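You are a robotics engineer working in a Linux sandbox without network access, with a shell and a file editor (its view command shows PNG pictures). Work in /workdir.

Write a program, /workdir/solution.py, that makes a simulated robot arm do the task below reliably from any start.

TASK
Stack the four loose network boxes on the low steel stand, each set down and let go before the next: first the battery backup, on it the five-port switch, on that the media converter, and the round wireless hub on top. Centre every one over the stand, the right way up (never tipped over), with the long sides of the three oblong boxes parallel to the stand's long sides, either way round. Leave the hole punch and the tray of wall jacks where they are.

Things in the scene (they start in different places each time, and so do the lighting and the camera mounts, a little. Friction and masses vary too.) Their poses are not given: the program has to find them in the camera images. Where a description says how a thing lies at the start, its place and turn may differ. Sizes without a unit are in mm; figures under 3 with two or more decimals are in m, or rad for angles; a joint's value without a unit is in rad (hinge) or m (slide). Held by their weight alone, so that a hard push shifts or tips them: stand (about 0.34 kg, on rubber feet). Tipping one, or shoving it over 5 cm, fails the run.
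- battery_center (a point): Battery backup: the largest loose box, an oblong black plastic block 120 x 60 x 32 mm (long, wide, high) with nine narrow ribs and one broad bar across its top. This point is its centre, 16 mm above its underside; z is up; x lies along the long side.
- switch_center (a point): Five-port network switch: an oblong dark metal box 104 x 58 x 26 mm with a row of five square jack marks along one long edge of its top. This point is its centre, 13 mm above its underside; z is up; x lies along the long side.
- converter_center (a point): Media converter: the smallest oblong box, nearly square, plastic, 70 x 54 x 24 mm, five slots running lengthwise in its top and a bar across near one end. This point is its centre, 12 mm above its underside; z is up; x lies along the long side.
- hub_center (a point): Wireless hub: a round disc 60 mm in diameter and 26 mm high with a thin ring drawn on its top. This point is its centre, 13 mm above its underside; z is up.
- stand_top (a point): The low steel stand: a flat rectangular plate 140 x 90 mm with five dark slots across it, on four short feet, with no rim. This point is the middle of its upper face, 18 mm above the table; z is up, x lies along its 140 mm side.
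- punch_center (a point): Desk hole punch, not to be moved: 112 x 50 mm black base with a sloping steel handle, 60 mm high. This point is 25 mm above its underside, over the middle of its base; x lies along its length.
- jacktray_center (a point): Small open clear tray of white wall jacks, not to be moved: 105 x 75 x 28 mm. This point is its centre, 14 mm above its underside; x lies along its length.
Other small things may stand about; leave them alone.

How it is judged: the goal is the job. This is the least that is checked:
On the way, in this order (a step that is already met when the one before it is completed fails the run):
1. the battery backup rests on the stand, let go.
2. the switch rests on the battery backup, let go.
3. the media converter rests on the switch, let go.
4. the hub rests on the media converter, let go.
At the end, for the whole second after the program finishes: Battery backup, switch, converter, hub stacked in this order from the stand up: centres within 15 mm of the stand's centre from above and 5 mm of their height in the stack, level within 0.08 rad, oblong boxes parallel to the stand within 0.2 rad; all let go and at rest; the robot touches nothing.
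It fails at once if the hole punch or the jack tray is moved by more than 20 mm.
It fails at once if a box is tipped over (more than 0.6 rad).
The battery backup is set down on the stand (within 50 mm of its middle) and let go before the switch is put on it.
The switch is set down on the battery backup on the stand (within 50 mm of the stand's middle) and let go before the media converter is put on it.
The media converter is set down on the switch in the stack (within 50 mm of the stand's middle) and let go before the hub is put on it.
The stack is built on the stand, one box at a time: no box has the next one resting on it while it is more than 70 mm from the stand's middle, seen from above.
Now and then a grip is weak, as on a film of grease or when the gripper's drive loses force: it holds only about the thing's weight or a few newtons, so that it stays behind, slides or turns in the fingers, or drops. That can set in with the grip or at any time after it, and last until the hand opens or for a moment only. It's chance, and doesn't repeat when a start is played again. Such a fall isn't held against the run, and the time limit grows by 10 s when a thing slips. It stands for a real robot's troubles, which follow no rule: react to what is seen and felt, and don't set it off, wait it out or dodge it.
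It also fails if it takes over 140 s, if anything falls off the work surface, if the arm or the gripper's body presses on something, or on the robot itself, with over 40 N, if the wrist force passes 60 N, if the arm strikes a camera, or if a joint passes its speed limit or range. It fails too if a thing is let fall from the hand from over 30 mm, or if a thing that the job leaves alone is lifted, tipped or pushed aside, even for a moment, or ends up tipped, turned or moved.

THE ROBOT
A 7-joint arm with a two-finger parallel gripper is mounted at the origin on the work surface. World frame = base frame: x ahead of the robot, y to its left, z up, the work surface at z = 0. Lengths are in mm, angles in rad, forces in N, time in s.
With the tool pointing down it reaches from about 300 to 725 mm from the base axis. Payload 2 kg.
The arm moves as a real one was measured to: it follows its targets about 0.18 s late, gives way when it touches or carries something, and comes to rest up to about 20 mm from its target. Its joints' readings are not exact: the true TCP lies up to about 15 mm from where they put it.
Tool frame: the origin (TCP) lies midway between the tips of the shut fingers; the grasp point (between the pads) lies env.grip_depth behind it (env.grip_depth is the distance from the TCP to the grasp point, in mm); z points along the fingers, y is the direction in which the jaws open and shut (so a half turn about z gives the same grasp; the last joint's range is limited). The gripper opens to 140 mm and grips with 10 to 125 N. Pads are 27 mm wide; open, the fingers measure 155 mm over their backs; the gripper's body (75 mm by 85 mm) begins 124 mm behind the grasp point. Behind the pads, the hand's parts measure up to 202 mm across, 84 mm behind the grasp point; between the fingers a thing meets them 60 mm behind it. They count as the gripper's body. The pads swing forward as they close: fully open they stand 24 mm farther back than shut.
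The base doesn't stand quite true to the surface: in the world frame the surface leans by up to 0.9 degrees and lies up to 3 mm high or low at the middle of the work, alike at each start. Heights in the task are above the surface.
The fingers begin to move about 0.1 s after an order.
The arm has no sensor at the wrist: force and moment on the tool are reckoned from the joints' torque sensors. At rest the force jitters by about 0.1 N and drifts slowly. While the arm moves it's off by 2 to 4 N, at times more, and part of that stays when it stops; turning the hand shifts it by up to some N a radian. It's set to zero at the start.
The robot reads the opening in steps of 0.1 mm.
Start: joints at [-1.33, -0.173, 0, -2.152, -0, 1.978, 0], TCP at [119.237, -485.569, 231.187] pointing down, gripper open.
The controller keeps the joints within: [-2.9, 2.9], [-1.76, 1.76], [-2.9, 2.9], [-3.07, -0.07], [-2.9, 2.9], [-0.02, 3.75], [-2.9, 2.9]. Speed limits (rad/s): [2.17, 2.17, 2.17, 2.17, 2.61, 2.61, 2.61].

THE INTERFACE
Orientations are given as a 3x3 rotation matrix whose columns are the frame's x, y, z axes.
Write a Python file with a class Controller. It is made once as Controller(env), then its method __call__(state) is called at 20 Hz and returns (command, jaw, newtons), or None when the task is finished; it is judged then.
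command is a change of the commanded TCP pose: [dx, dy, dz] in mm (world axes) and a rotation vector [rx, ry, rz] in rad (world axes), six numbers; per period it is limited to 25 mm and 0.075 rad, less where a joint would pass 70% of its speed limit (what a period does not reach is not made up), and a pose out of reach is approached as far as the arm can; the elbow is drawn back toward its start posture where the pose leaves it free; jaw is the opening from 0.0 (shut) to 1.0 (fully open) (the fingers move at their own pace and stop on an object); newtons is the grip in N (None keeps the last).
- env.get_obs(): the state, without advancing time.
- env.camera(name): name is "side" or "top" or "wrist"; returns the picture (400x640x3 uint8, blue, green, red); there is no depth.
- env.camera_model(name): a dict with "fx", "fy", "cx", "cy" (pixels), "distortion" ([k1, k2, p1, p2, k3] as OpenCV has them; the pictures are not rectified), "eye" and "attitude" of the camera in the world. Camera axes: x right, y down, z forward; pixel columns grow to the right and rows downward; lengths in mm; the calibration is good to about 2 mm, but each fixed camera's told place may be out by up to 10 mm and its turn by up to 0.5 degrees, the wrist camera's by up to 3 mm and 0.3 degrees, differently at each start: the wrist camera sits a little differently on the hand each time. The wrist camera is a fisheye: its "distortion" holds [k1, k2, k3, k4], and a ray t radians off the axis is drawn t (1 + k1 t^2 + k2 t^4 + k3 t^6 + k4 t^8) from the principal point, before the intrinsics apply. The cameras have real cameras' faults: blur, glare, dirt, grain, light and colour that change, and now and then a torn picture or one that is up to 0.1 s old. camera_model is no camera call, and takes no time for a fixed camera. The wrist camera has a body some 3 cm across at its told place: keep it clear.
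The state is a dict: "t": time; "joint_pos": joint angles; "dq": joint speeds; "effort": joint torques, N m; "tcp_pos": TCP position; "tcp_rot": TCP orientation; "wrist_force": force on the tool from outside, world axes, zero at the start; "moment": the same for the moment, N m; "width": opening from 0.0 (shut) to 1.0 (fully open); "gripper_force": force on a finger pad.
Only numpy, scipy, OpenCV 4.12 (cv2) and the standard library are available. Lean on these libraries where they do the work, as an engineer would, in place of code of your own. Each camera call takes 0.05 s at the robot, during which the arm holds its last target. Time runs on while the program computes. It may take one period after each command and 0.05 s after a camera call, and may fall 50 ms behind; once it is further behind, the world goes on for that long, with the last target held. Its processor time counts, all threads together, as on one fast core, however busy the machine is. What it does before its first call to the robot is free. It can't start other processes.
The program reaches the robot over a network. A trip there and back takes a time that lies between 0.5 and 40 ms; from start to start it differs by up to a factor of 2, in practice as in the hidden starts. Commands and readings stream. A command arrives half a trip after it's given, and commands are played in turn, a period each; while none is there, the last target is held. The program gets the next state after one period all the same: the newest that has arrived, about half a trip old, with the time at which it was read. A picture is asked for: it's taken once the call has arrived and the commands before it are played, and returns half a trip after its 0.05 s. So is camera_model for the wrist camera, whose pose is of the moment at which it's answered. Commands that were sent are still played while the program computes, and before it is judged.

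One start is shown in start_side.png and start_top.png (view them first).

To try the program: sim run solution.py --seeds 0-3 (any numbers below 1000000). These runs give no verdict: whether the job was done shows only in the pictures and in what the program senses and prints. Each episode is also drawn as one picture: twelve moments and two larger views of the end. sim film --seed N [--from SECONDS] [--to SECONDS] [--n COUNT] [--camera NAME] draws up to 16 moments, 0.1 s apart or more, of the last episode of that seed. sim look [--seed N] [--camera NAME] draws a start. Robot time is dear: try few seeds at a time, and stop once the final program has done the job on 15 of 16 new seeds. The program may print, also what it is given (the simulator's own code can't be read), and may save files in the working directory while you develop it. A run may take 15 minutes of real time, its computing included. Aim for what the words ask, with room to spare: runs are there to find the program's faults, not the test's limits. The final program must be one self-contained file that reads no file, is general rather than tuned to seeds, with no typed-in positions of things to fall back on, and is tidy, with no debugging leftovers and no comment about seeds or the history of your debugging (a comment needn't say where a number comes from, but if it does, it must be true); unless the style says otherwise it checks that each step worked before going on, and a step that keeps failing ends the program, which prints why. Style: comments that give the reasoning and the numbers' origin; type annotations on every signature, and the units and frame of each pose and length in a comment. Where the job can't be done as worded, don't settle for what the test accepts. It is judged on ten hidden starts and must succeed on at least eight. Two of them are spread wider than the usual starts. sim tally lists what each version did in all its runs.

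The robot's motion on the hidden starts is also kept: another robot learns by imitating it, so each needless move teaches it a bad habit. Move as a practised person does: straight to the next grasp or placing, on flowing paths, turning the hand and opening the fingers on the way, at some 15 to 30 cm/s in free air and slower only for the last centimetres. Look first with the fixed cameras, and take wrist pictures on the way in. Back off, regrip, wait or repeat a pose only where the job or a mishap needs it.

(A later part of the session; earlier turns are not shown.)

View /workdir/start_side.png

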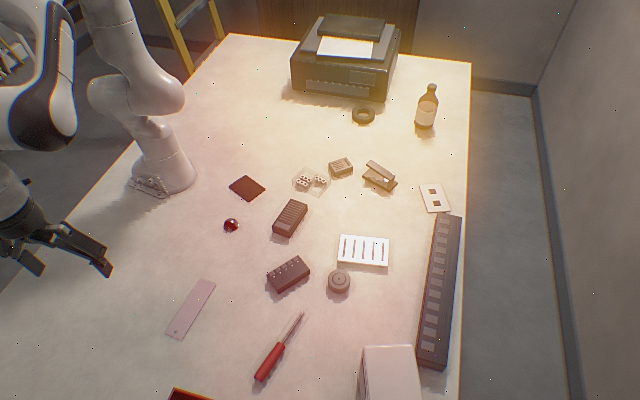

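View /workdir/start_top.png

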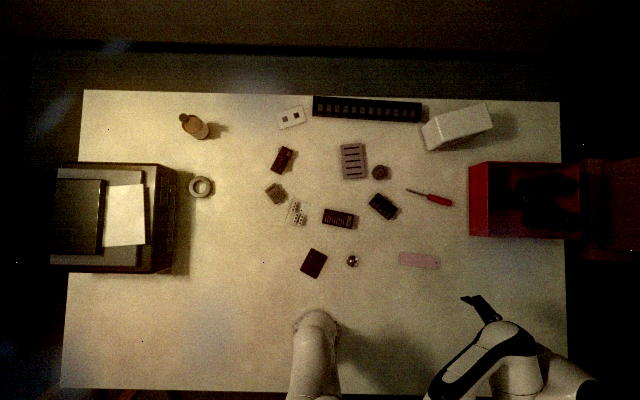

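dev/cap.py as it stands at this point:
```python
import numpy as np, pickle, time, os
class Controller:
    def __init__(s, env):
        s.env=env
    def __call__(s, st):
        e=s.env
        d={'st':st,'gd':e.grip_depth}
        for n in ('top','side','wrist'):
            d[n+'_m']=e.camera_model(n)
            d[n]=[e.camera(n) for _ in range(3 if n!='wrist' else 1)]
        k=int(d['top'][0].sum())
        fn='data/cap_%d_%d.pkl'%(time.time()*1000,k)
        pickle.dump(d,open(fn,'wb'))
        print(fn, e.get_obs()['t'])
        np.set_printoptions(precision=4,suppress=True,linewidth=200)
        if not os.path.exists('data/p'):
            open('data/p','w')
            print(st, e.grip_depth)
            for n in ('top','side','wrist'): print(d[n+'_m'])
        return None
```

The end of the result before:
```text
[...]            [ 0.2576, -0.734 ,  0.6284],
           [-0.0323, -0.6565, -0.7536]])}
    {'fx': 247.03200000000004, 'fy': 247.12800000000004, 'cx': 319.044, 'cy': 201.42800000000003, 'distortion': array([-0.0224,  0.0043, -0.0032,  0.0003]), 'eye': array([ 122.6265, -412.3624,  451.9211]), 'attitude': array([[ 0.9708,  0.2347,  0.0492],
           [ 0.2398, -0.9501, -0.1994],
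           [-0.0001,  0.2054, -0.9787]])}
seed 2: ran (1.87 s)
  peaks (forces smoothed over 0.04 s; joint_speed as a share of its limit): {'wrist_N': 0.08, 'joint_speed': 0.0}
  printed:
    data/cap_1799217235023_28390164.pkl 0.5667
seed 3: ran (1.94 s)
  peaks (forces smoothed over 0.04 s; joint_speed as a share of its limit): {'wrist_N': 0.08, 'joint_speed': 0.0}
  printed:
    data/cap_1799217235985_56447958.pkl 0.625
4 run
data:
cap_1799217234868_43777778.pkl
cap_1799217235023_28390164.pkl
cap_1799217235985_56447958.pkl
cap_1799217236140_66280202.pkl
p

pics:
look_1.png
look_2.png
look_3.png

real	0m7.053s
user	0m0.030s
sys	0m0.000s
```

```bash
cd /workdir; mv data/cap_*66280202.pkl data/s0.pkl; mv data/cap_*43777778.pkl data/s1.pkl; mv data/cap_*28390164.pkl data/s2.pkl; mv data/cap_*56447958.pkl data/s3.pkl
cat > dev/ren.py <<'E'
import sys,re,os
t=sys.stdin.read()
for m in re.finditer(r'seed (\d+):.*?(data/cap_\S+pkl)',t,re.S):
    os.rename(m.group(2),'data/s%s.pkl'%m.group(1))
E
sim run dev/cap.py --seeds 4-19 | python3 dev/ren.py; ls data
cat > dev/mont.py <<'E'
import pickle,cv2,numpy as np,sys
def rect(img,m,z=15,s=1.5):
    xs=np.arange(850,200,-s); ys=np.arange(450,-450,-s)
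    X,Y=np.meshgrid(xs,ys,indexing='ij')
    P=np.stack([X,Y,np.full_like(X,z)],-1)
    c=(P-m['eye'])@m['attitude']
    K=np.array([[m['fx'],0,m['cx']],[0,m['fy'],m['cy']],[0,0,1]])
    uv=cv2.projectPoints(c.reshape(-1,3),np.zeros(3),np.zeros(3),K,m['distortion'])[0].reshape(X.shape+(2,)).astype('f4')
    return cv2.remap(img,uv[...,0],uv[...,1],cv2.INTER_CUBIC)
if __name__=='__main__':
  a,b=int(sys.argv[1]),int(sys.argv[2])
  rows=[]
  for i in range(a,b):
    d=pickle.load(open(f'data/s{i}.pkl','rb'))
    r=[]
    for n in('top','side'):
        im=np.median(np.array(d[n]),0).astype('f4')
        o=rect(im,d[n+'_m'],s=1.8)
        o=np.clip(o/np.median(o),0,1.5)/1.5
        r.append((o**0.7*255).astype('u1'))
    rows.append(np.hstack(r))
  rows=[np.hstack(rows[i:i+2]) for i in range(0,len(rows),2)]
  cv2.imwrite('dev/m.png',np.vstack(rows))
E
python3 dev/mont.py 0 10; cp dev/m.png dev/m1.png; python3 dev/mont.py 10 20
```

View /workdir/dev/m1.png

View /workdir/dev/m.png

```text
p
s0.pkl
s1.pkl
s10.pkl
s11.pkl
s12.pkl
s13.pkl
s14.pkl
s15.pkl
s16.pkl
s17.pkl
s18.pkl
s19.pkl
s2.pkl
s3.pkl
s4.pkl
s5.pkl
s6.pkl
s7.pkl
s8.pkl
s9.pkl
```

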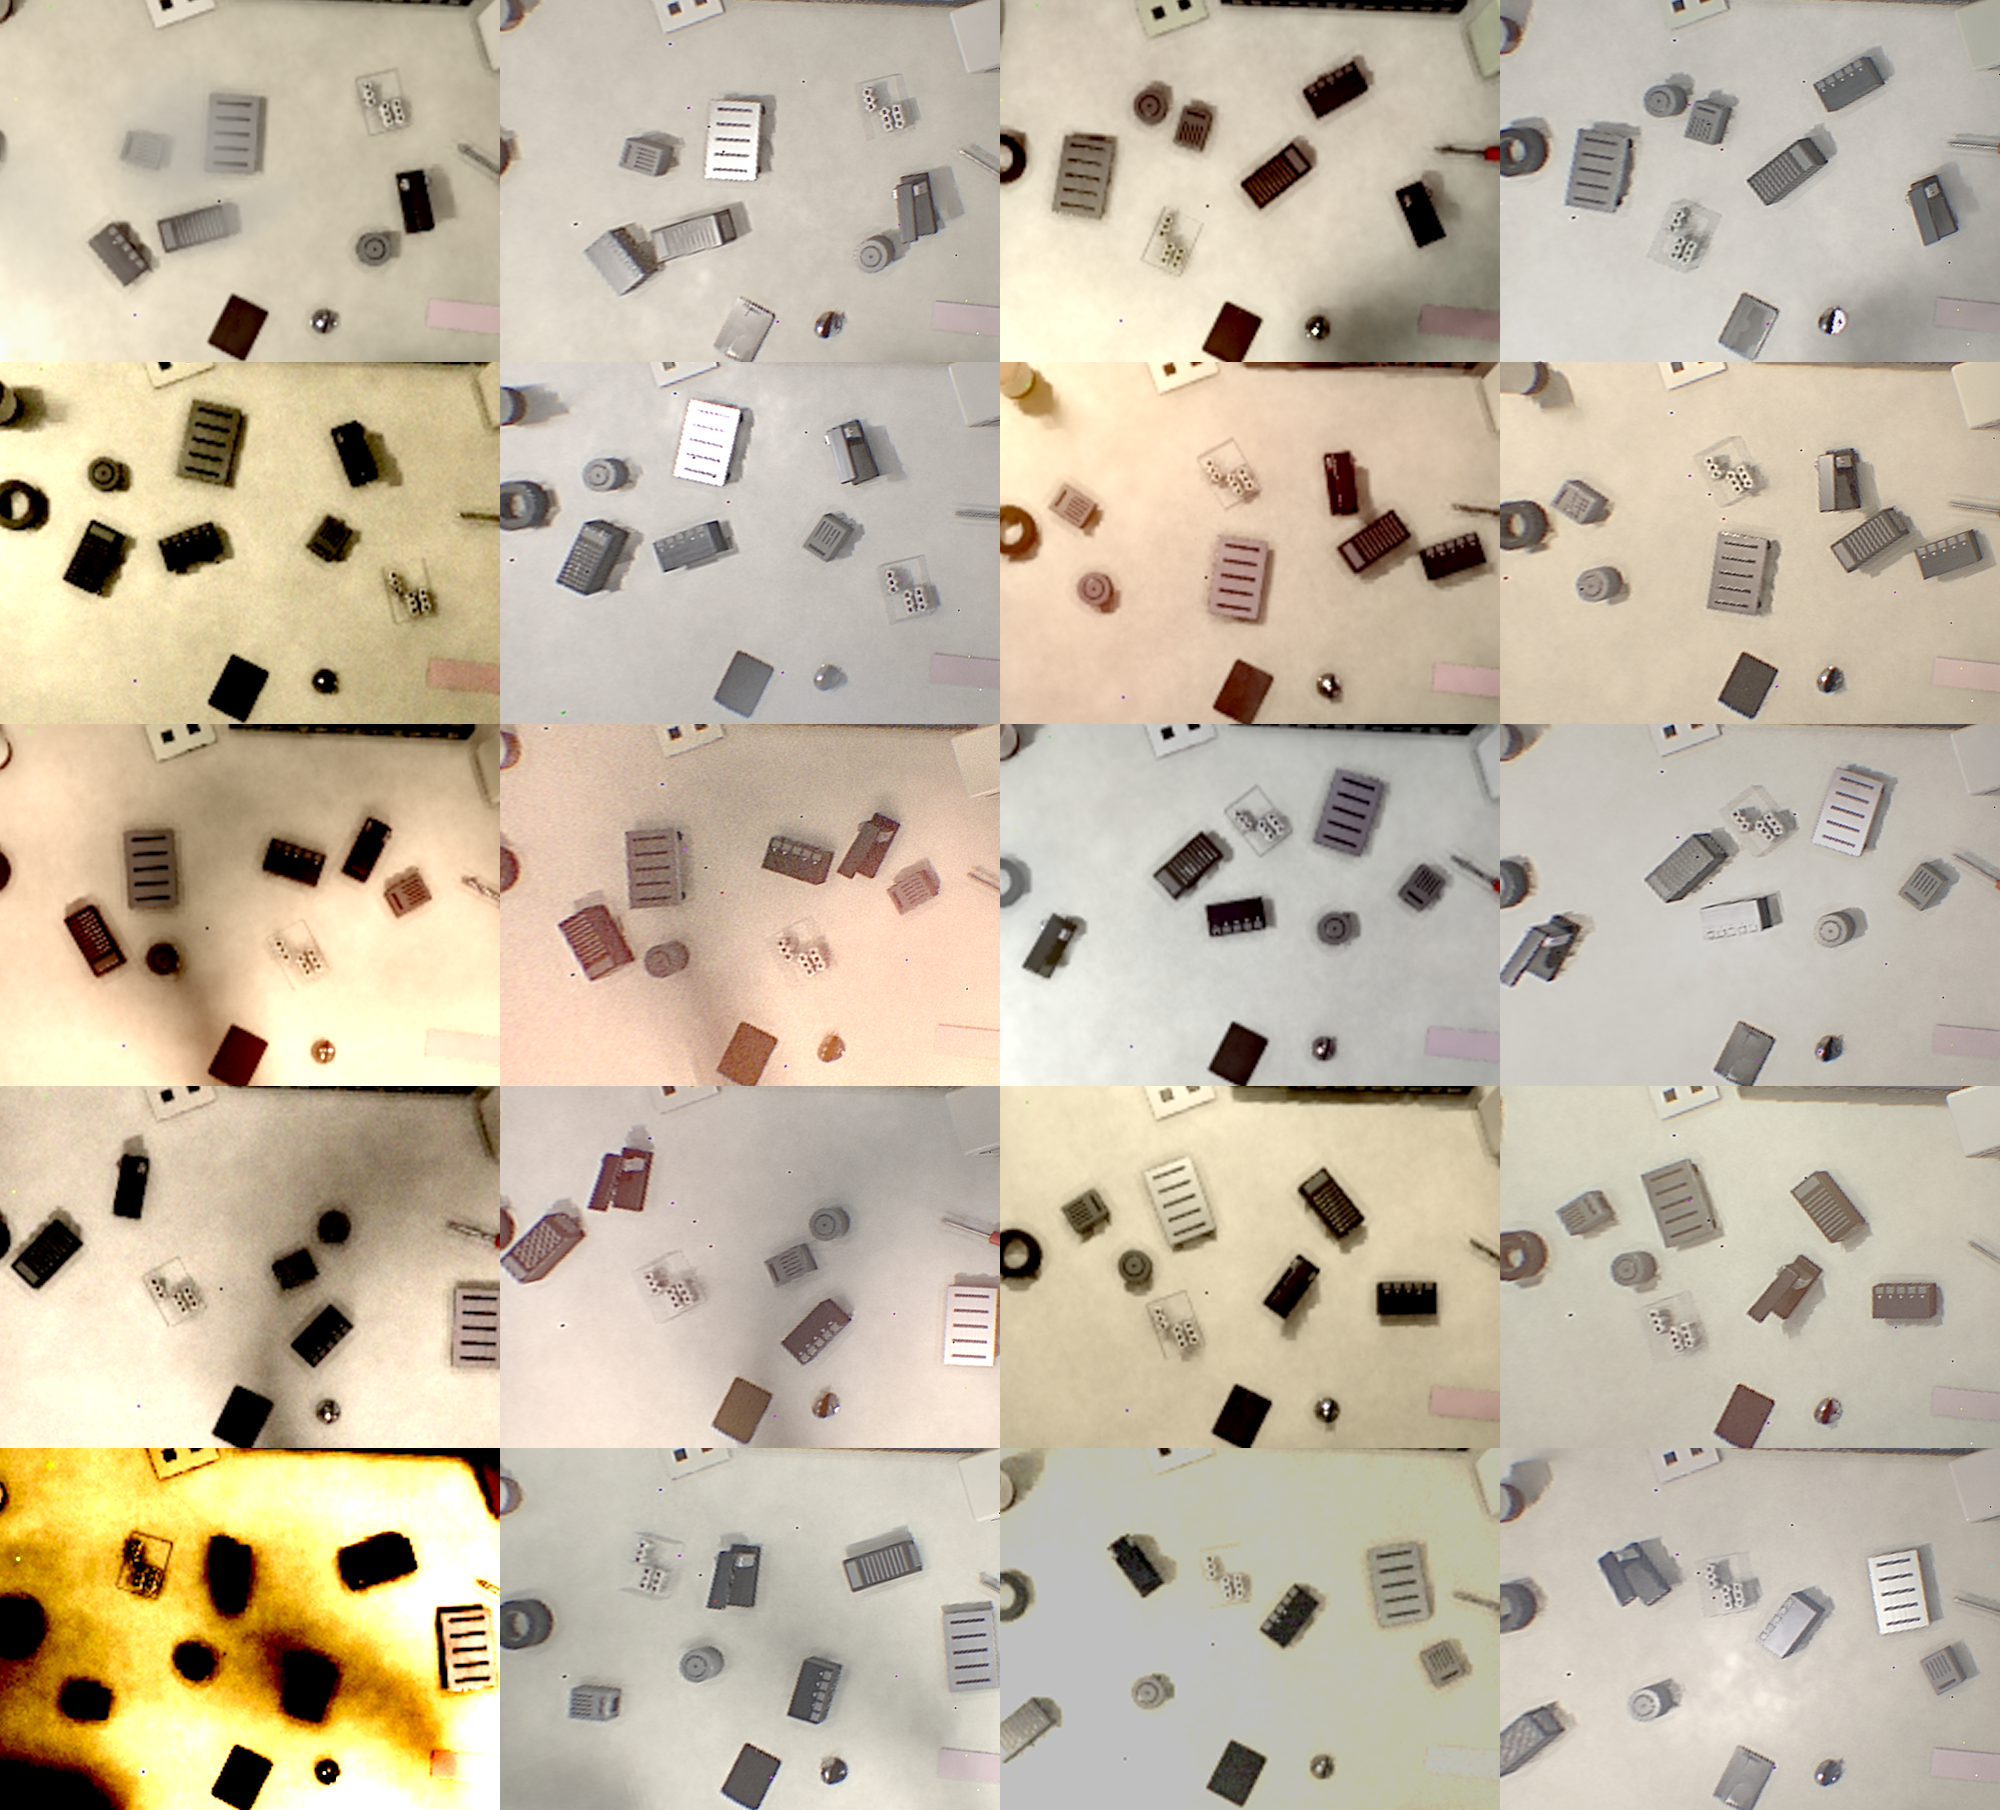

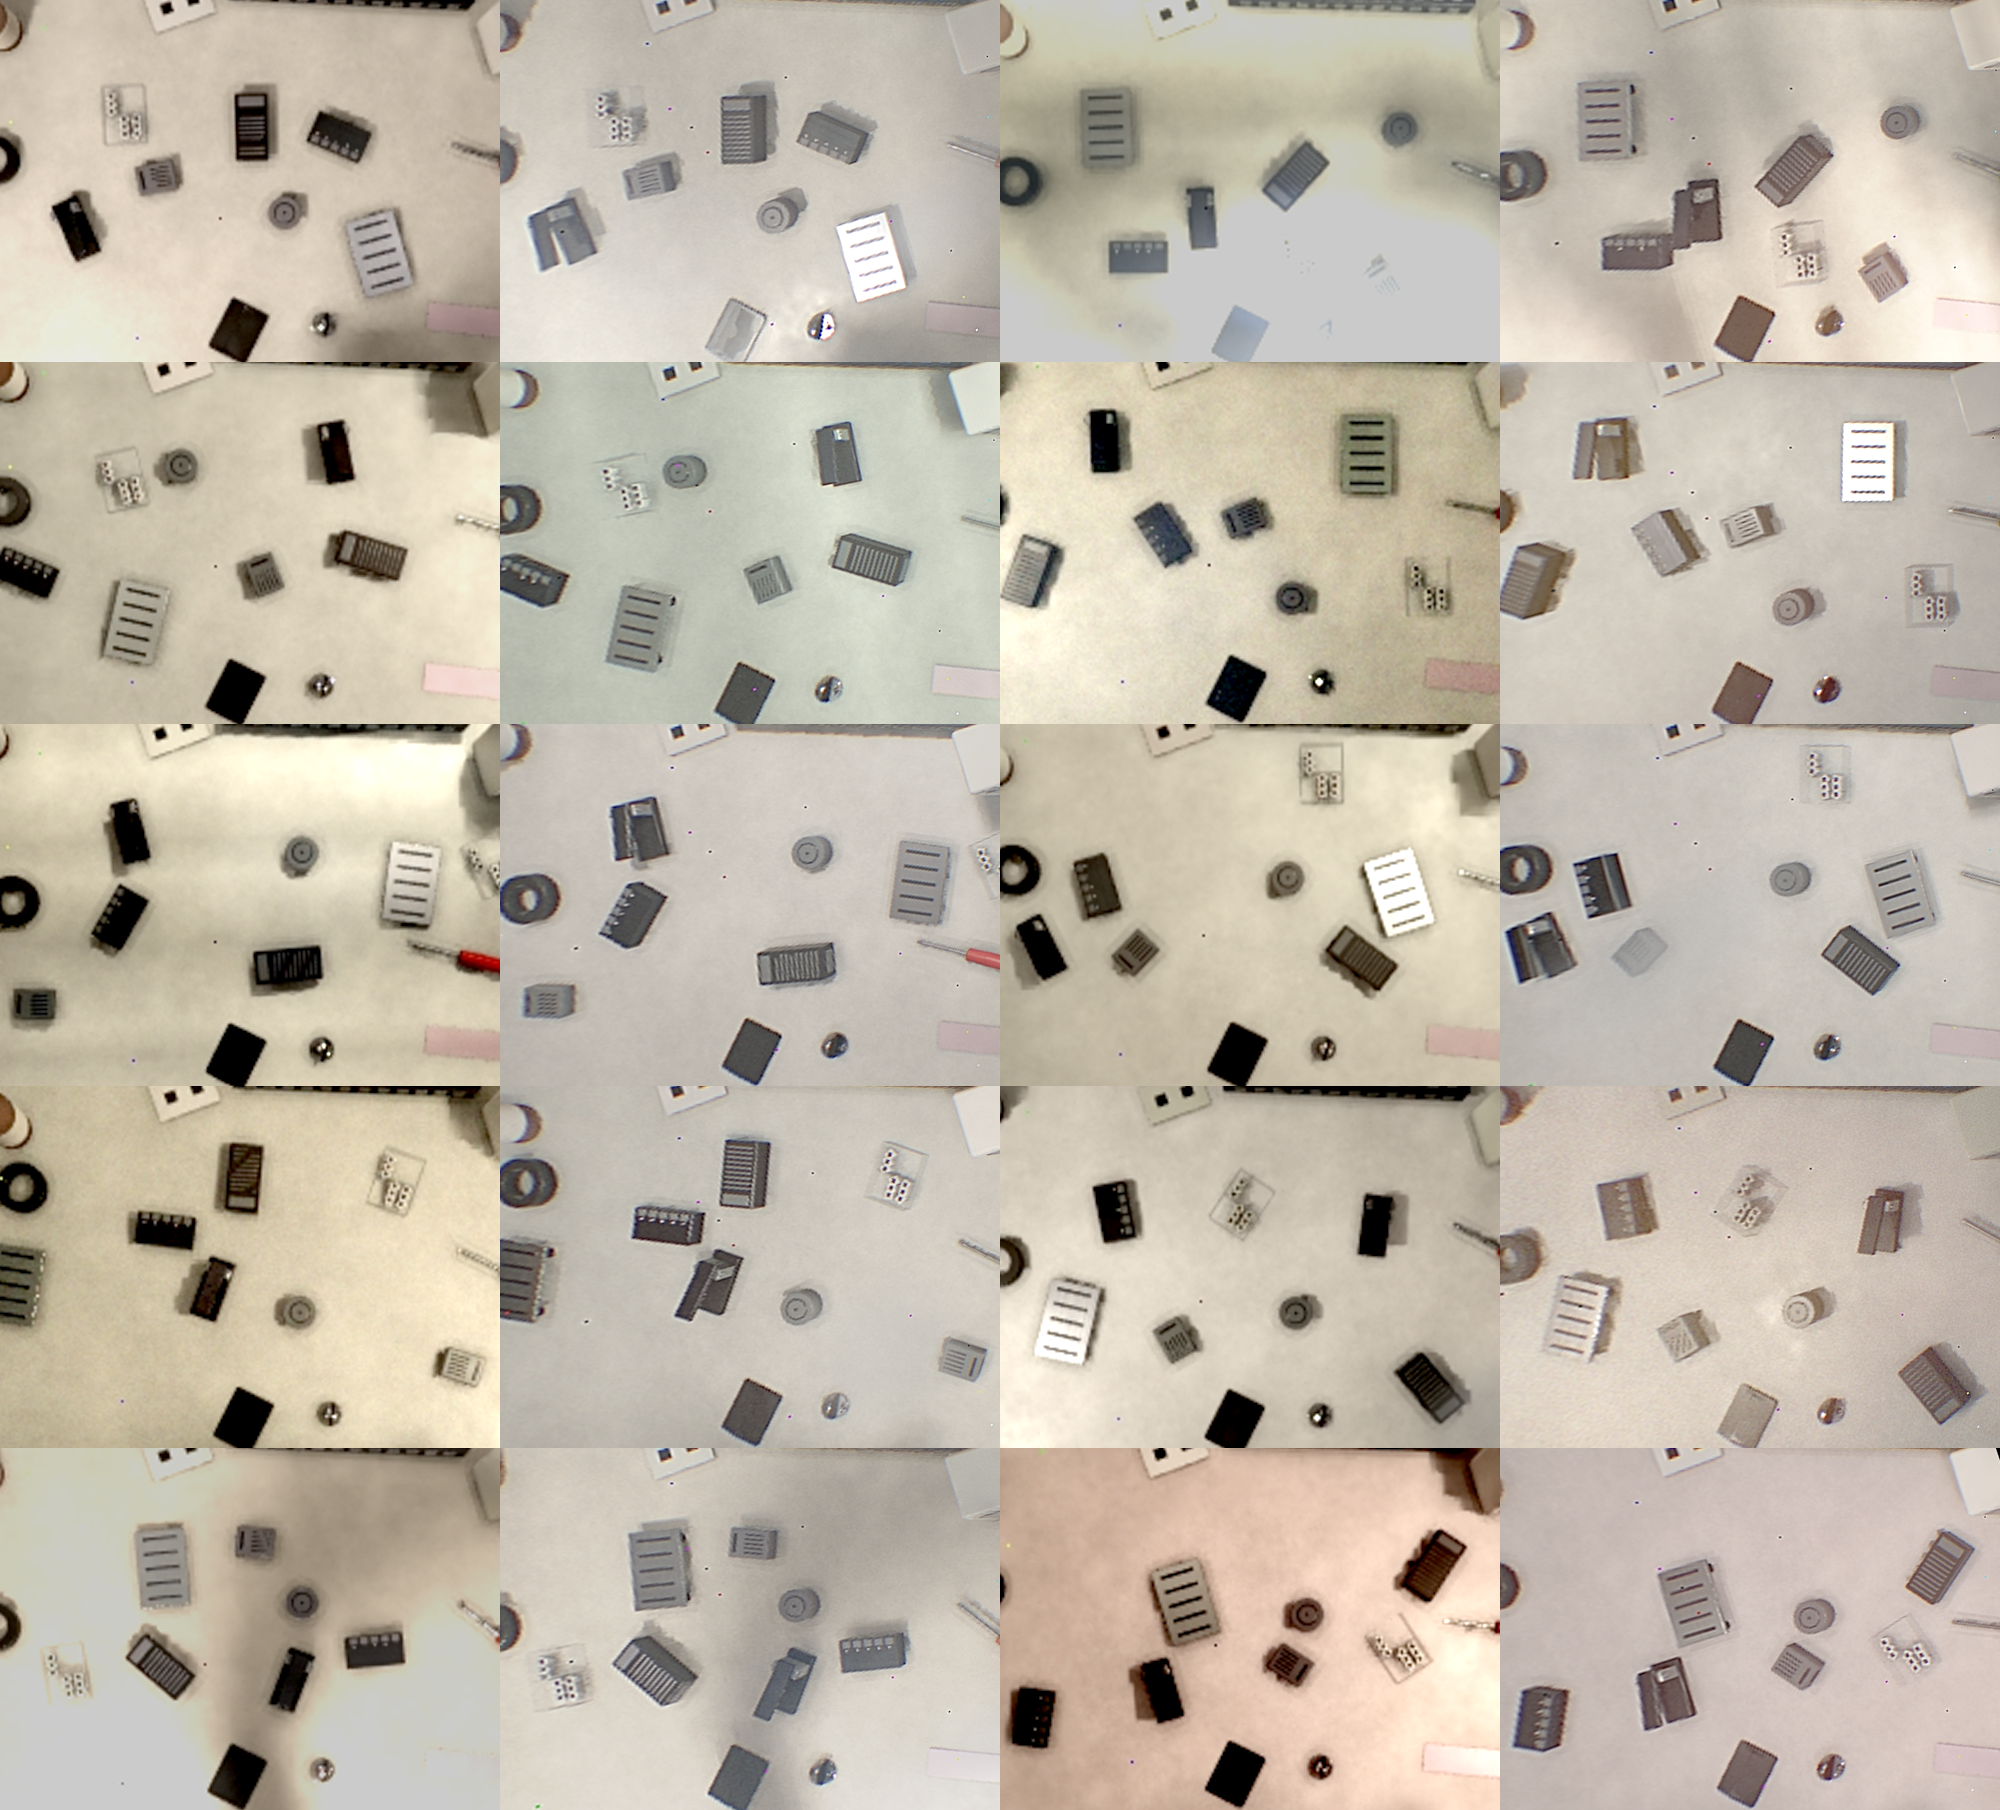

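```bash
cd /workdir; cat > dev/survey.py <<'E'
import numpy as np, pickle
from scipy.spatial.transform import Rotation as Ro
def down(y): return np.array([[np.cos(y),np.sin(y),0],[np.sin(y),-np.cos(y),0],[0,0,-1.]])
class Controller:
    def __init__(s, env):
        s.env=env; s.g=None; s.log=[]; s.pics=[]; s.jaw=1.
    def __call__(s, st):
        s.st=st
        if s.g is None:
            s.p=st['tcp_pos'].copy(); s.R=st['tcp_rot'].copy(); s.g=s.run()
        r=next(s.g,None)
        s.log.append((st,s.p.copy(),s.R.copy(),s.jaw))
        if r is None: pickle.dump((s.log,s.pics),open('data/survey.pkl','wb'))
        return r
    def pic(s,tag):
        a=s.env.get_obs(); im=s.env.camera('wrist'); b=s.env.get_obs(); m=s.env.camera_model('wrist'); c=s.env.get_obs()
        s.pics.append((tag,im,m,a,b,c))
    def go(s,p,y,T,hold=10,pics=False):
        p0=s.p.copy(); rv=Ro.from_matrix(down(y)@s.R.T).as_rotvec(); n=int(T*20); u0=0
        for i in range(1,n+1):
            t=i/n; u=t**3*(10-15*t+6*t*t)
            d=(np.array(p)-p0)*(u-u0); r=rv*(u-u0); u0=u
            s.p=s.p+d; s.R=Ro.from_rotvec(r).as_matrix()@s.R
            if pics and i%4==0: s.pic('mv')
            yield np.r_[d,r],s.jaw,40
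        for i in range(hold): yield np.zeros(6),s.jaw,40
    def run(s):
        s.pic('start')
        for n,x,y,z,T in [('punch',468,-310,100,2),('switch',693,-155,70,2),('battery',535,-49,70,1.5),('conv',621,99,60,1.5),('hub',665,180,60,1),('stand',531,293,60,1.5),('tray',418,139,70,1.5)]:
            if n=='conv': s.jaw=.6
            if n=='stand': s.jaw=.42
            if n=='tray': s.jaw=1
            yield from s.go([x,y,z],0,T,14,n=='battery')
            s.pic(n); s.pic(n)
        yield from s.go([535,-49,160],1.5,2.5,14); s.pic('b2')
        yield from s.go([535,-49,70],1.5,1.2,14,True); s.pic('b3')
E
sim run dev/survey.py --seeds 1
cat > dev/a1.py <<'E'
import pickle,numpy as np,cv2
from scipy.spatial.transform import Rotation as Ro
np.set_printoptions(precision=2,suppress=True,linewidth=200)
log,pics=pickle.load(open('data/survey.pkl','rb'))
for tag,im,m,a,b,c in pics:
    print(tag,np.array([a['t'],b['t'],c['t']])*1000,c['tcp_rot'].T@(m['eye']-c['tcp_pos']),Ro.from_matrix(c['tcp_rot'].T@m['attitude']).as_rotvec()*57.3)
for st,p,R,j in log[::4]:
    print('%.2f'%st['t'],p,st['tcp_pos']-p,Ro.from_matrix(st['tcp_rot']@R.T).as_rotvec()*57.3,st['wrist_force'],'%.2f'%st['width'])
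ims={t:im for t,im,*_ in pics}
k=['punch','switch','battery','conv','hub','stand','tray','b2','b3']
o=np.vstack([np.hstack([ims[t] for t in k[i:i+3]]) for i in (0,3,6)])
cv2.imwrite('dev/m.png',((o/255.)**.6*255).astype('u1'))
E
python3 dev/a1.py
```

View /workdir/dev/m.png

```text
seed 1: ran (26.21 s)
  peaks (forces smoothed over 0.04 s; joint_speed as a share of its limit): {'wrist_N': 1.17, 'joint_speed': 0.55}
seed 1 drawn, picture: /workdir/pics/film_21_1.png
1 run
start [  0.   75.  108.3] [ -71.19  -20.76 -223.69] [ -9.61   9.62 -89.71]
punch [2808.3 2908.3 2941.7] [ -71.2   -20.75 -223.69] [ -9.61   9.62 -89.71]
punch [2941.7 3033.3 3066.7] [ -71.2   -20.73 -223.7 ] [ -9.61   9.62 -89.71]
switch [5766.7 5866.7 5900. ] [ -71.2   -20.74 -223.7 ] [ -9.61   9.62 -89.71]
switch [5900.  5991.7 6025. ] [ -71.19  -20.76 -223.68] [ -9.61   9.62 -89.71]
mv [6175.  6266.7 6300. ] [ -71.2   -20.73 -223.7 ] [ -9.61   9.62 -89.71]
mv [6500.  6591.7 6625. ] [ -71.19  -20.72 -223.71] [ -9.61   9.62 -89.71]
mv [6825.  6916.7 6958.3] [ -70.46  -20.14 -223.73] [ -9.63   9.62 -89.7 ]
mv [7158.3 7250.  7291.7] [ -70.05  -19.89 -223.79] [ -9.62   9.62 -89.71]
mv [7491.7 7583.3 7625. ] [ -70.02  -19.95 -223.78] [ -9.61   9.63 -89.72]
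mv [7825.  7916.7 7958.3] [ -71.2   -20.76 -223.69] [ -9.61   9.62 -89.71]
mv [8158.3 8250.  8291.7] [ -71.2   -20.77 -223.68] [ -9.61   9.62 -89.71]
battery [9141.7 9233.3 9275. ] [ -71.19  -20.74 -223.7 ] [ -9.61   9.62 -89.71]
battery [9275.  9358.3 9400. ] [ -71.2   -20.75 -223.69] [ -9.61   9.62 -89.71]
conv [11600.  11700.  11733.3] [ -71.21  -20.76 -223.69] [ -9.61   9.62 -89.71]
conv [11733.3 11825.  11858.3] [ -71.19  -20.74 -223.68] [ -9.61   9.62 -89.71]
hub [13558.3 13658.3 13691.7] [ -71.2   -20.76 -223.67] [ -9.61   9.62 -89.71]
hub [13691.7 13783.3 13816.7] [ -71.19  -20.75 -223.7 ] [ -9.61   9.62 -89.71]
stand [16016.7 16108.3 16141.7] [ -71.19  -20.74 -223.71] [ -9.61   9.62 -89.71]
stand [16141.7 16233.3 16266.7] [ -71.19  -20.74 -223.68] [ -9.61   9.62 -89.71]
tray [18466.7 18558.3 18591.7] [ -71.2   -20.76 -223.69] [ -9.61   9.62 -89.72]
tray [18591.7 18683.3 18725. ] [ -71.18  -20.74 -223.7 ] [ -9.61   9.62 -89.71]
b2 [21925.  22016.7 22058.3] [ -71.21  -20.75 -223.69] [ -9.61   9.62 -89.71]
mv [22208.3 22300.  22341.7] [ -71.21  -20.75 -223.71] [ -9.61   9.62 -89.71]
mv [22541.7 22633.3 22675. ] [ -71.19  -20.74 -223.7 ] [ -9.61   9.62 -89.71]
mv [22875.  22966.7 23008.3] [ -71.2   -20.75 -223.69] [ -9.61   9.62 -89.72]
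mv [23208.3 23300.  23341.7] [ -71.18  -20.75 -223.69] [ -9.61   9.62 -89.72]
mv [23541.7 23633.3 23675. ] [ -71.22  -20.75 -223.7 ] [ -9.61   9.62 -89.71]
mv [23875.  23975.  24008.3] [ -71.22  -20.76 -223.69] [ -9.61   9.62 -89.71]
b3 [24758.3 24858.3 24891.7] [ -71.18  -20.75 -223.68] [ -9.61   9.62 -89.72]
0.00 [ 119.15 -484.96  227.73] [-0.05 -0.03  0.02] [ 0.    0.   -0.01] [0. 0. 0.] 1.00
0.31 [ 124.7  -482.17  225.7 ] [-5.61 -2.83  2.08] [ 0.    0.01 -1.22] [-0.06  0.16 -0.13] 1.00
0.51 [ 146.63 -471.17  217.66] [-26.25 -13.28   9.87] [ 0.04  0.05 -5.83] [-0.86  0.07  1.01] 1.00
0.71 [ 188.07 -450.39  202.49] [-53.88 -26.08  20.07] [  0.52   0.4  -11.75] [-2.29 -0.07 -0.88] 1.00
0.91 [ 245.21 -421.73  181.57] [-76.02 -39.11  27.81] [  0.53   0.86 -16.67] [0.79 1.99 0.84] 1.00
1.11 [ 309.88 -389.3   157.9 ] [-86.9  -44.47  33.07] [  0.23   0.94 -19.46] [ 1.14  2.45 -0.55] 1.00
1.31 [ 371.98 -358.16  135.16] [-86.11 -41.49  34.61] [ -0.15   0.83 -19.42] [1.98 4.7  0.79] 1.00
1.51 [ 422.08 -333.03  116.81] [-74.01 -30.47  28.54] [ -0.18   0.46 -16.67] [ 2.63  4.81 -0.3 ] 1.00
1.71 [ 453.87 -317.09  105.18] [-53.96 -13.13  17.93] [  0.39   0.16 -11.89] [ 2.63  5.67 -0.17] 1.00
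1.91 [ 466.69 -310.66  100.48] [-29.75  -0.72   8.24] [ 0.59  0.18 -6.34] [3.26 5.83 0.85] 1.00
2.11 [ 468. -310.  100.] [-11.25   6.85   0.13] [ 0.84  0.25 -2.31] [ 3.09  6.67 -0.38] 1.00
2.31 [ 468. -310.  100.] [-5.43  7.99 -2.17] [ 0.97  0.23 -1.08] [ 1.77  7.9  -0.35] 1.00
2.51 [ 468. -310.  100.] [-5.67  5.74 -1.71] [ 0.82  0.22 -0.91] [ 0.94  8.62 -0.87] 1.00
2.71 [ 468. -310.  100.] [-5.96  5.06 -1.79] [ 0.72  0.29 -0.86] [ 1.29  8.58 -0.67] 1.00
3.17 [ 468.85 -309.42   99.89] [-6.97  4.1  -1.86] [ 0.58  0.4  -0.78] [ 0.73  8.53 -0.65] 1.00
3.37 [ 477.11 -303.72   98.78] [-15.24  -1.79  -0.72] [ 0.53  0.42 -0.76] [ 0.47  8.68 -0.34] 1.00
3.57 [ 497.61 -289.6    96.05] [-32.13 -13.04   2.54] [ 0.43  0.37 -0.28] [ 2.07  7.52 -0.58] 1.00
3.77 [ 529.92 -267.34   91.74] [-49.65 -24.26   6.41] [0.45 0.12 0.73] [ 0.31  8.84 -1.78] 1.00
3.97 [ 569.97 -239.75   86.4 ] [-60.97 -31.01   8.94] [ 0.58 -0.3   0.77] [ 0.91  6.65 -0.41] 1.00
4.17 [ 611.67 -211.03   80.84] [-63.52 -34.15   9.71] [ 0.32 -0.81  0.76] [1.02 7.28 0.4 ] 1.00
4.37 [ 648.52 -185.64   75.93] [-57.06 -30.8    8.43] [ 0.17 -1.3   0.84] [ 1.18  6.89 -0.21] 1.00
4.57 [ 675.24 -167.23   72.37] [-44.78 -20.6    6.26] [ 0.38 -1.29  0.94] [ 3.    7.55 -0.37] 1.00
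4.77 [ 689.39 -157.49   70.48] [-27.57  -8.02   3.19] [ 0.68 -1.25  1.02] [1.96 8.36 1.22] 1.00
4.97 [ 692.97 -155.02   70.  ] [-11.12   1.02  -0.54] [ 0.75 -1.19  1.06] [ 2.5   6.04 -0.62] 1.00
5.17 [ 693. -155.   70.] [-2.37  2.83 -2.84] [ 0.54 -1.14  1.12] [2.22 8.85 1.67] 1.00
5.37 [ 693. -155.   70.] [-0.86  0.03 -2.84] [ 0.2  -1.09  1.04] [1.87 8.45 1.51] 1.00
5.57 [ 693. -155.   70.] [-0.83 -2.14 -2.47] [-0.14 -1.04  1.  ] [2.05 7.86 1.09] 1.00
5.77 [ 692.94 -154.96   70.  ] [-0.92 -3.11 -2.66] [-0.41 -0.97  1.01] [0.93 7.47 1.16] 1.00
6.35 [ 687.39 -151.24   70.  ] [ 4.61 -6.87 -2.93] [-0.48 -0.92  0.78] [-0.1   7.53  0.46] 1.00
6.67 [ 667.23 -137.71   70.  ] [ 23.28 -15.67  -4.71] [-0.29 -0.69  0.88] [2.12 7.63 0.86] 1.00
7.01 [ 633.52 -115.09   70.  ] [ 36.18 -21.84  -8.9 ] [0.1  0.43 1.33] [ 2.56  6.61 -0.03] 1.00
7.34 [594.48 -88.91  70.  ] [ 41.22 -24.04  -7.28] [0.06 0.64 1.39] [2.47 7.8  0.15] 1.00
7.67 [560.77 -66.29  70.  ] [ 34.5  -21.16  -6.78] [-0.04  0.9   1.36] [ 2.31  7.79 -0.25] 1.00
8.01 [540.61 -52.76  70.  ] [ 20.2  -14.54  -5.73] [-0.16  1.06  1.34] [ 2.72  7.66 -0.45] 1.00
8.34 [535.06 -49.04  70.  ] [ 5.99 -7.51 -4.51] [-0.25  1.07  1.34] [ 2.91  6.29 -0.22] 1.00
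8.54 [535. -49.  70.] [ 1.55 -5.33 -4.05] [-0.27  1.05  1.35] [1.84 7.35 0.01] 1.00
8.74 [535. -49.  70.] [ 0.66 -4.55 -4.05] [-0.25  1.03  1.36] [1.92 7.34 0.26] 1.00
8.94 [535. -49.  70.] [ 0.66 -4.37 -4.13] [-0.25  1.03  1.34] [1.49 7.36 0.58] 1.00
9.14 [535.03 -48.95  70.  ] [ 0.63 -4.49 -4.17] [-0.26  1.03  1.31] [1.83 7.37 0.5 ] 1.00
9.60 [538.05 -43.75  69.65] [-2.35 -9.66 -3.84] [-0.28  1.02  1.28] [2.   7.42 0.31] 0.91
9.80 [549.02 -24.86  68.37] [-12.91 -26.49  -2.54] [-0.29  0.99  1.29] [0.03 6.27 0.81] 0.60
10.00 [567.38   6.72  66.24] [-28.78 -45.12   0.1 ] [-0.32  0.78  1.15] [ 2.02  6.24 -1.06] 0.60
10.20 [588.62  43.28  63.76] [-38.02 -53.57   5.14] [-0.26  0.13  0.97] [ 2.52  6.69 -0.99] 0.60
10.40 [606.98  74.86  61.63] [-34.01 -46.01   6.4 ] [ 0.18 -0.7   0.86] [2.21 6.53 0.19] 0.60
10.60 [617.95  93.75  60.35] [-22.68 -28.18   3.23] [ 0.58 -1.18  0.84] [ 3.66  8.17 -1.33] 0.60
10.80 [620.97  98.95  60.  ] [-10.57  -8.93  -0.31] [ 0.72 -1.1   0.89] [3.14 7.08 0.47] 0.60
11.00 [621.  99.  60.] [-2.95  1.24 -2.32] [ 0.85 -1.01  0.94] [ 2.65  7.63 -0.5 ] 0.60
11.20 [621.  99.  60.] [-1.03  1.23 -2.53] [ 0.85 -0.99  0.89] [ 2.26  7.06 -0.19] 0.60
11.40 [621.  99.  60.] [-0.55 -0.24 -2.3 ] [ 0.71 -1.01  0.81] [2.59 6.84 0.04] 0.60
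11.60 [621.05  99.09  60.  ] [-0.58 -0.66 -2.42] [ 0.57 -1.03  0.85] [ 2.82  6.96 -0.25] 0.60
12.06 [625.55 107.38  60.  ] [-4.95 -9.45 -2.48] [ 0.42 -1.05  0.87] [ 2.42  6.13 -0.33] 0.60
12.26 [638.9  131.96  60.  ] [-17.08 -31.3   -1.5 ] [ 0.36 -1.05  0.99] [1.39 5.71 0.09] 0.60
12.46 [654.65 160.95  60.  ] [-25.35 -42.05   0.87] [ 0.46 -1.04  0.95] [1.75 6.73 1.49] 0.60
12.66 [663.83 177.84  60.  ] [-21.15 -27.49   2.03] [ 0.69 -0.99  0.96] [1.04 7.72 1.06] 0.60
12.86 [665. 180.  60.] [-9.9  -3.99  0.19] [ 0.9  -0.91  1.05] [2.23 8.56 0.27] 0.60
13.06 [665. 180.  60.] [-3.04  2.4  -2.61] [ 0.85 -0.88  1.08] [2.17 7.05 0.48] 0.60
13.26 [665. 180.  60.] [-0.91 -0.55 -2.89] [ 0.71 -0.89  0.85] [1.82 7.82 0.57] 0.60
13.46 [665. 180.  60.] [-0.29 -1.49 -2.43] [ 0.58 -0.95  0.82] [2.61 7.94 1.19] 0.60
13.92 [663.85 180.97  60.  ] [ 0.92 -2.65 -2.5 ] [ 0.38 -1.    0.89] [2.49 8.52 0.06] 0.60
14.12 [653.38 189.8   60.  ] [ 11.43 -11.59  -2.5 ] [ 0.33 -1.01  0.9 ] [2.65 8.03 0.25] 0.42
14.32 [629.95 209.56  60.  ] [ 33.2  -25.74  -2.63] [ 0.31 -1.    1.08] [ 1.74  6.47 -0.11] 0.42
14.52 [598.  236.5  60. ] [ 51.02 -35.29  -6.78] [ 0.1  -0.26  1.05] [ 2.8   7.21 -0.14] 0.42
14.72 [566.05 263.44  60.  ] [ 53.26 -35.58  -8.46] [-0.28  0.54  1.01] [3.9  6.26 0.35] 0.42
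14.92 [542.62 283.2   60.  ] [ 42.45 -24.98  -6.64] [-0.31  0.67  1.02] [1.14 8.58 0.98] 0.42
15.12 [532.15 292.03  60.  ] [ 22.56 -10.77  -5.06] [-0.34  0.76  1.07] [0.73 6.32 0.81] 0.42
15.32 [531. 293.  60.] [ 6.32 -1.28 -4.34] [-0.44  0.77  1.11] [ 2.62  7.79 -1.35] 0.42
15.52 [531. 293.  60.] [ 1.93 -0.54 -4.15] [-0.48  0.76  1.13] [ 3.08  6.45 -0.34] 0.42
15.72 [531. 293.  60.] [ 1.76 -0.79 -4.37] [-0.48  0.75  1.11] [ 2.7   6.82 -0.68] 0.42
15.92 [531. 293.  60.] [ 2.17 -1.55 -4.42] [-0.5   0.74  1.05] [ 1.4   7.69 -1.04] 0.42
16.37 [530.03 291.68  60.09] [ 3.44 -0.77 -4.6 ] [-0.62  0.68  1.05] [ 0.76  6.61 -0.11] 0.42
16.57 [521.2  279.64  60.87] [12.32 10.73 -5.56] [-0.65  0.65  1.02] [0.66 7.07 0.09] 0.68
16.77 [501.44 252.71  62.62] [28.94 31.52 -8.45] [-0.8   0.6   0.73] [ 2.76  7.82 -0.53] 1.00
16.97 [474.5 216.   65. ] [ 43.61  48.73 -11.36] [-1.22  0.53 -0.03] [2.26 7.21 0.01] 1.00
17.17 [447.56 179.29  67.38] [ 47.86  52.45 -11.63] [-1.49  0.67 -0.19] [3.1  9.28 0.87] 1.00
17.37 [427.8  152.36  69.13] [40.01 38.63 -9.26] [-1.58  0.89 -0.27] [ 3.91  7.81 -0.34] 1.00
17.57 [418.97 140.32  69.91] [22.5  17.23 -6.03] [-1.51  1.02 -0.39] [ 2.2   7.14 -0.3 ] 1.00
17.77 [418. 139.  70.] [ 5.95  1.31 -3.16] [-1.29  0.97 -0.45] [1.71 8.25 0.48] 1.00
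17.97 [418. 139.  70.] [-0.22 -2.25 -1.78] [-1.17  0.81 -0.44] [ 1.98  7.81 -0.23] 1.00
18.17 [418. 139.  70.] [-0.59 -2.32 -1.91] [-1.15  0.77 -0.44] [1.94 7.48 0.05] 1.00
18.37 [418. 139.  70.] [-0.53 -2.29 -1.9 ] [-1.14  0.77 -0.43] [2.06 7.27 0.45] 1.00
18.82 [418.23 138.63  70.18] [-0.73 -1.99 -2.05] [-1.15  0.76 -0.59] [2.12 7.05 0.22] 1.00
19.02 [420.57 134.86  71.98] [-3.04  1.62 -3.88] [-1.16  0.75 -2.21] [1.72 6.68 0.1 ] 1.00
19.23 [426.71 125.01  76.7 ] [-8.51  9.48 -8.59] [-1.17  0.72 -5.52] [2.68 7.32 0.16] 1.00
19.43 [437.08 108.34  84.68] [-15.98  19.06 -15.48] [-1.08  0.59 -9.58] [ 1.56  8.07 -0.59] 1.00
19.62 [451.17  85.7   95.51] [-19.98  27.82 -20.95] [ -0.6   -0.02 -13.47] [ 0.5   9.06 -0.61] 1.00
19.82 [467.76  59.04 108.28] [-20.74  34.29 -24.1 ] [ -0.08  -0.67 -16.37] [ 0.47  8.31 -0.54] 1.00
20.02 [485.24  30.96 121.72] [-23.12  36.67 -23.55] [  0.19  -0.76 -17.76] [-0.49 10.05  0.42] 1.00
20.23 [501.83   4.3  134.49] [-24.36  35.1  -19.56] [  0.4   -0.93 -17.38] [-1.43  9.51 -0.34] 1.00
20.43 [515.92 -18.34 145.32] [-22.78  29.41 -15.68] [  0.3   -1.04 -15.28] [-1.33 10.55 -1.46] 1.00
20.62 [526.29 -35.01 153.3 ] [-18.47  20.77 -12.53] [ -0.03  -0.97 -11.86] [-3.14  9.05  0.38] 1.00
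20.82 [532.43 -44.86 158.02] [-12.56  11.83  -9.06] [-0.21 -0.82 -7.77] [-4.06 10.37 -0.31] 1.00
21.02 [534.77 -48.63 159.82] [-6.61  3.11 -5.69] [-0.35 -0.69 -3.9 ] [-4.05  9.82  0.49] 1.00
21.23 [535. -49. 160.] [-2.6  -3.28 -3.66] [-0.46 -0.59 -1.39] [-3.45  9.64 -0.39] 1.00
21.43 [535. -49. 160.] [-1.29 -4.11 -3.39] [-0.52 -0.53 -0.66] [-4.78 10.77  0.47] 1.00
21.62 [535. -49. 160.] [-1.21 -3.31 -3.47] [-0.54 -0.51 -0.54] [-4.57 10.52  0.5 ] 1.00
21.82 [535. -49. 160.] [-1.23 -3.41 -3.47] [-0.54 -0.51 -0.53] [-4.38 10.87  0.87] 1.00
22.16 [535.   -49.   158.56] [-1.27 -3.62 -2.04] [-0.56 -0.5  -0.52] [-4.65 10.61  0.57] 1.00
22.49 [535.  -49.  146.3] [-1.53 -3.62  9.41] [-0.57 -0.42 -0.52] [-4.72 10.49  1.32] 1.00
22.82 [535. -49. 122.] [-4.66 -3.45 24.52] [-0.51  0.57 -0.5 ] [-3.32  9.64  1.05] 1.00
23.16 [535.   -49.    94.77] [-4.94 -3.53 29.37] [-0.5   1.25 -0.47] [-4.37  9.63  0.3 ] 1.00
23.49 [535.   -49.    75.81] [-4.94 -3.55 19.83] [-0.52  1.34 -0.44] [-4.96 10.7   0.72] 1.00
23.82 [535.   -49.    70.06] [-4.86 -3.6   6.47] [-0.51  1.37 -0.43] [-2.62  8.93  0.44] 1.00
24.16 [535. -49.  70.] [-4.44 -3.57  0.95] [-0.5   1.37 -0.42] [-5.06  9.84  0.06] 1.00
24.36 [535. -49.  70.] [-4.36 -3.37  0.88] [-0.46  1.36 -0.42] [-5.25 10.08  0.18] 1.00
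24.56 [535. -49.  70.] [-4.35 -3.16  0.82] [-0.41  1.35 -0.42] [-5.02 10.33  0.  ] 1.00
24.76 [535. -49.  70.] [-4.31 -2.98  0.78] [-0.36  1.35 -0.43] [-4.99 10.53  0.35] 1.00
```

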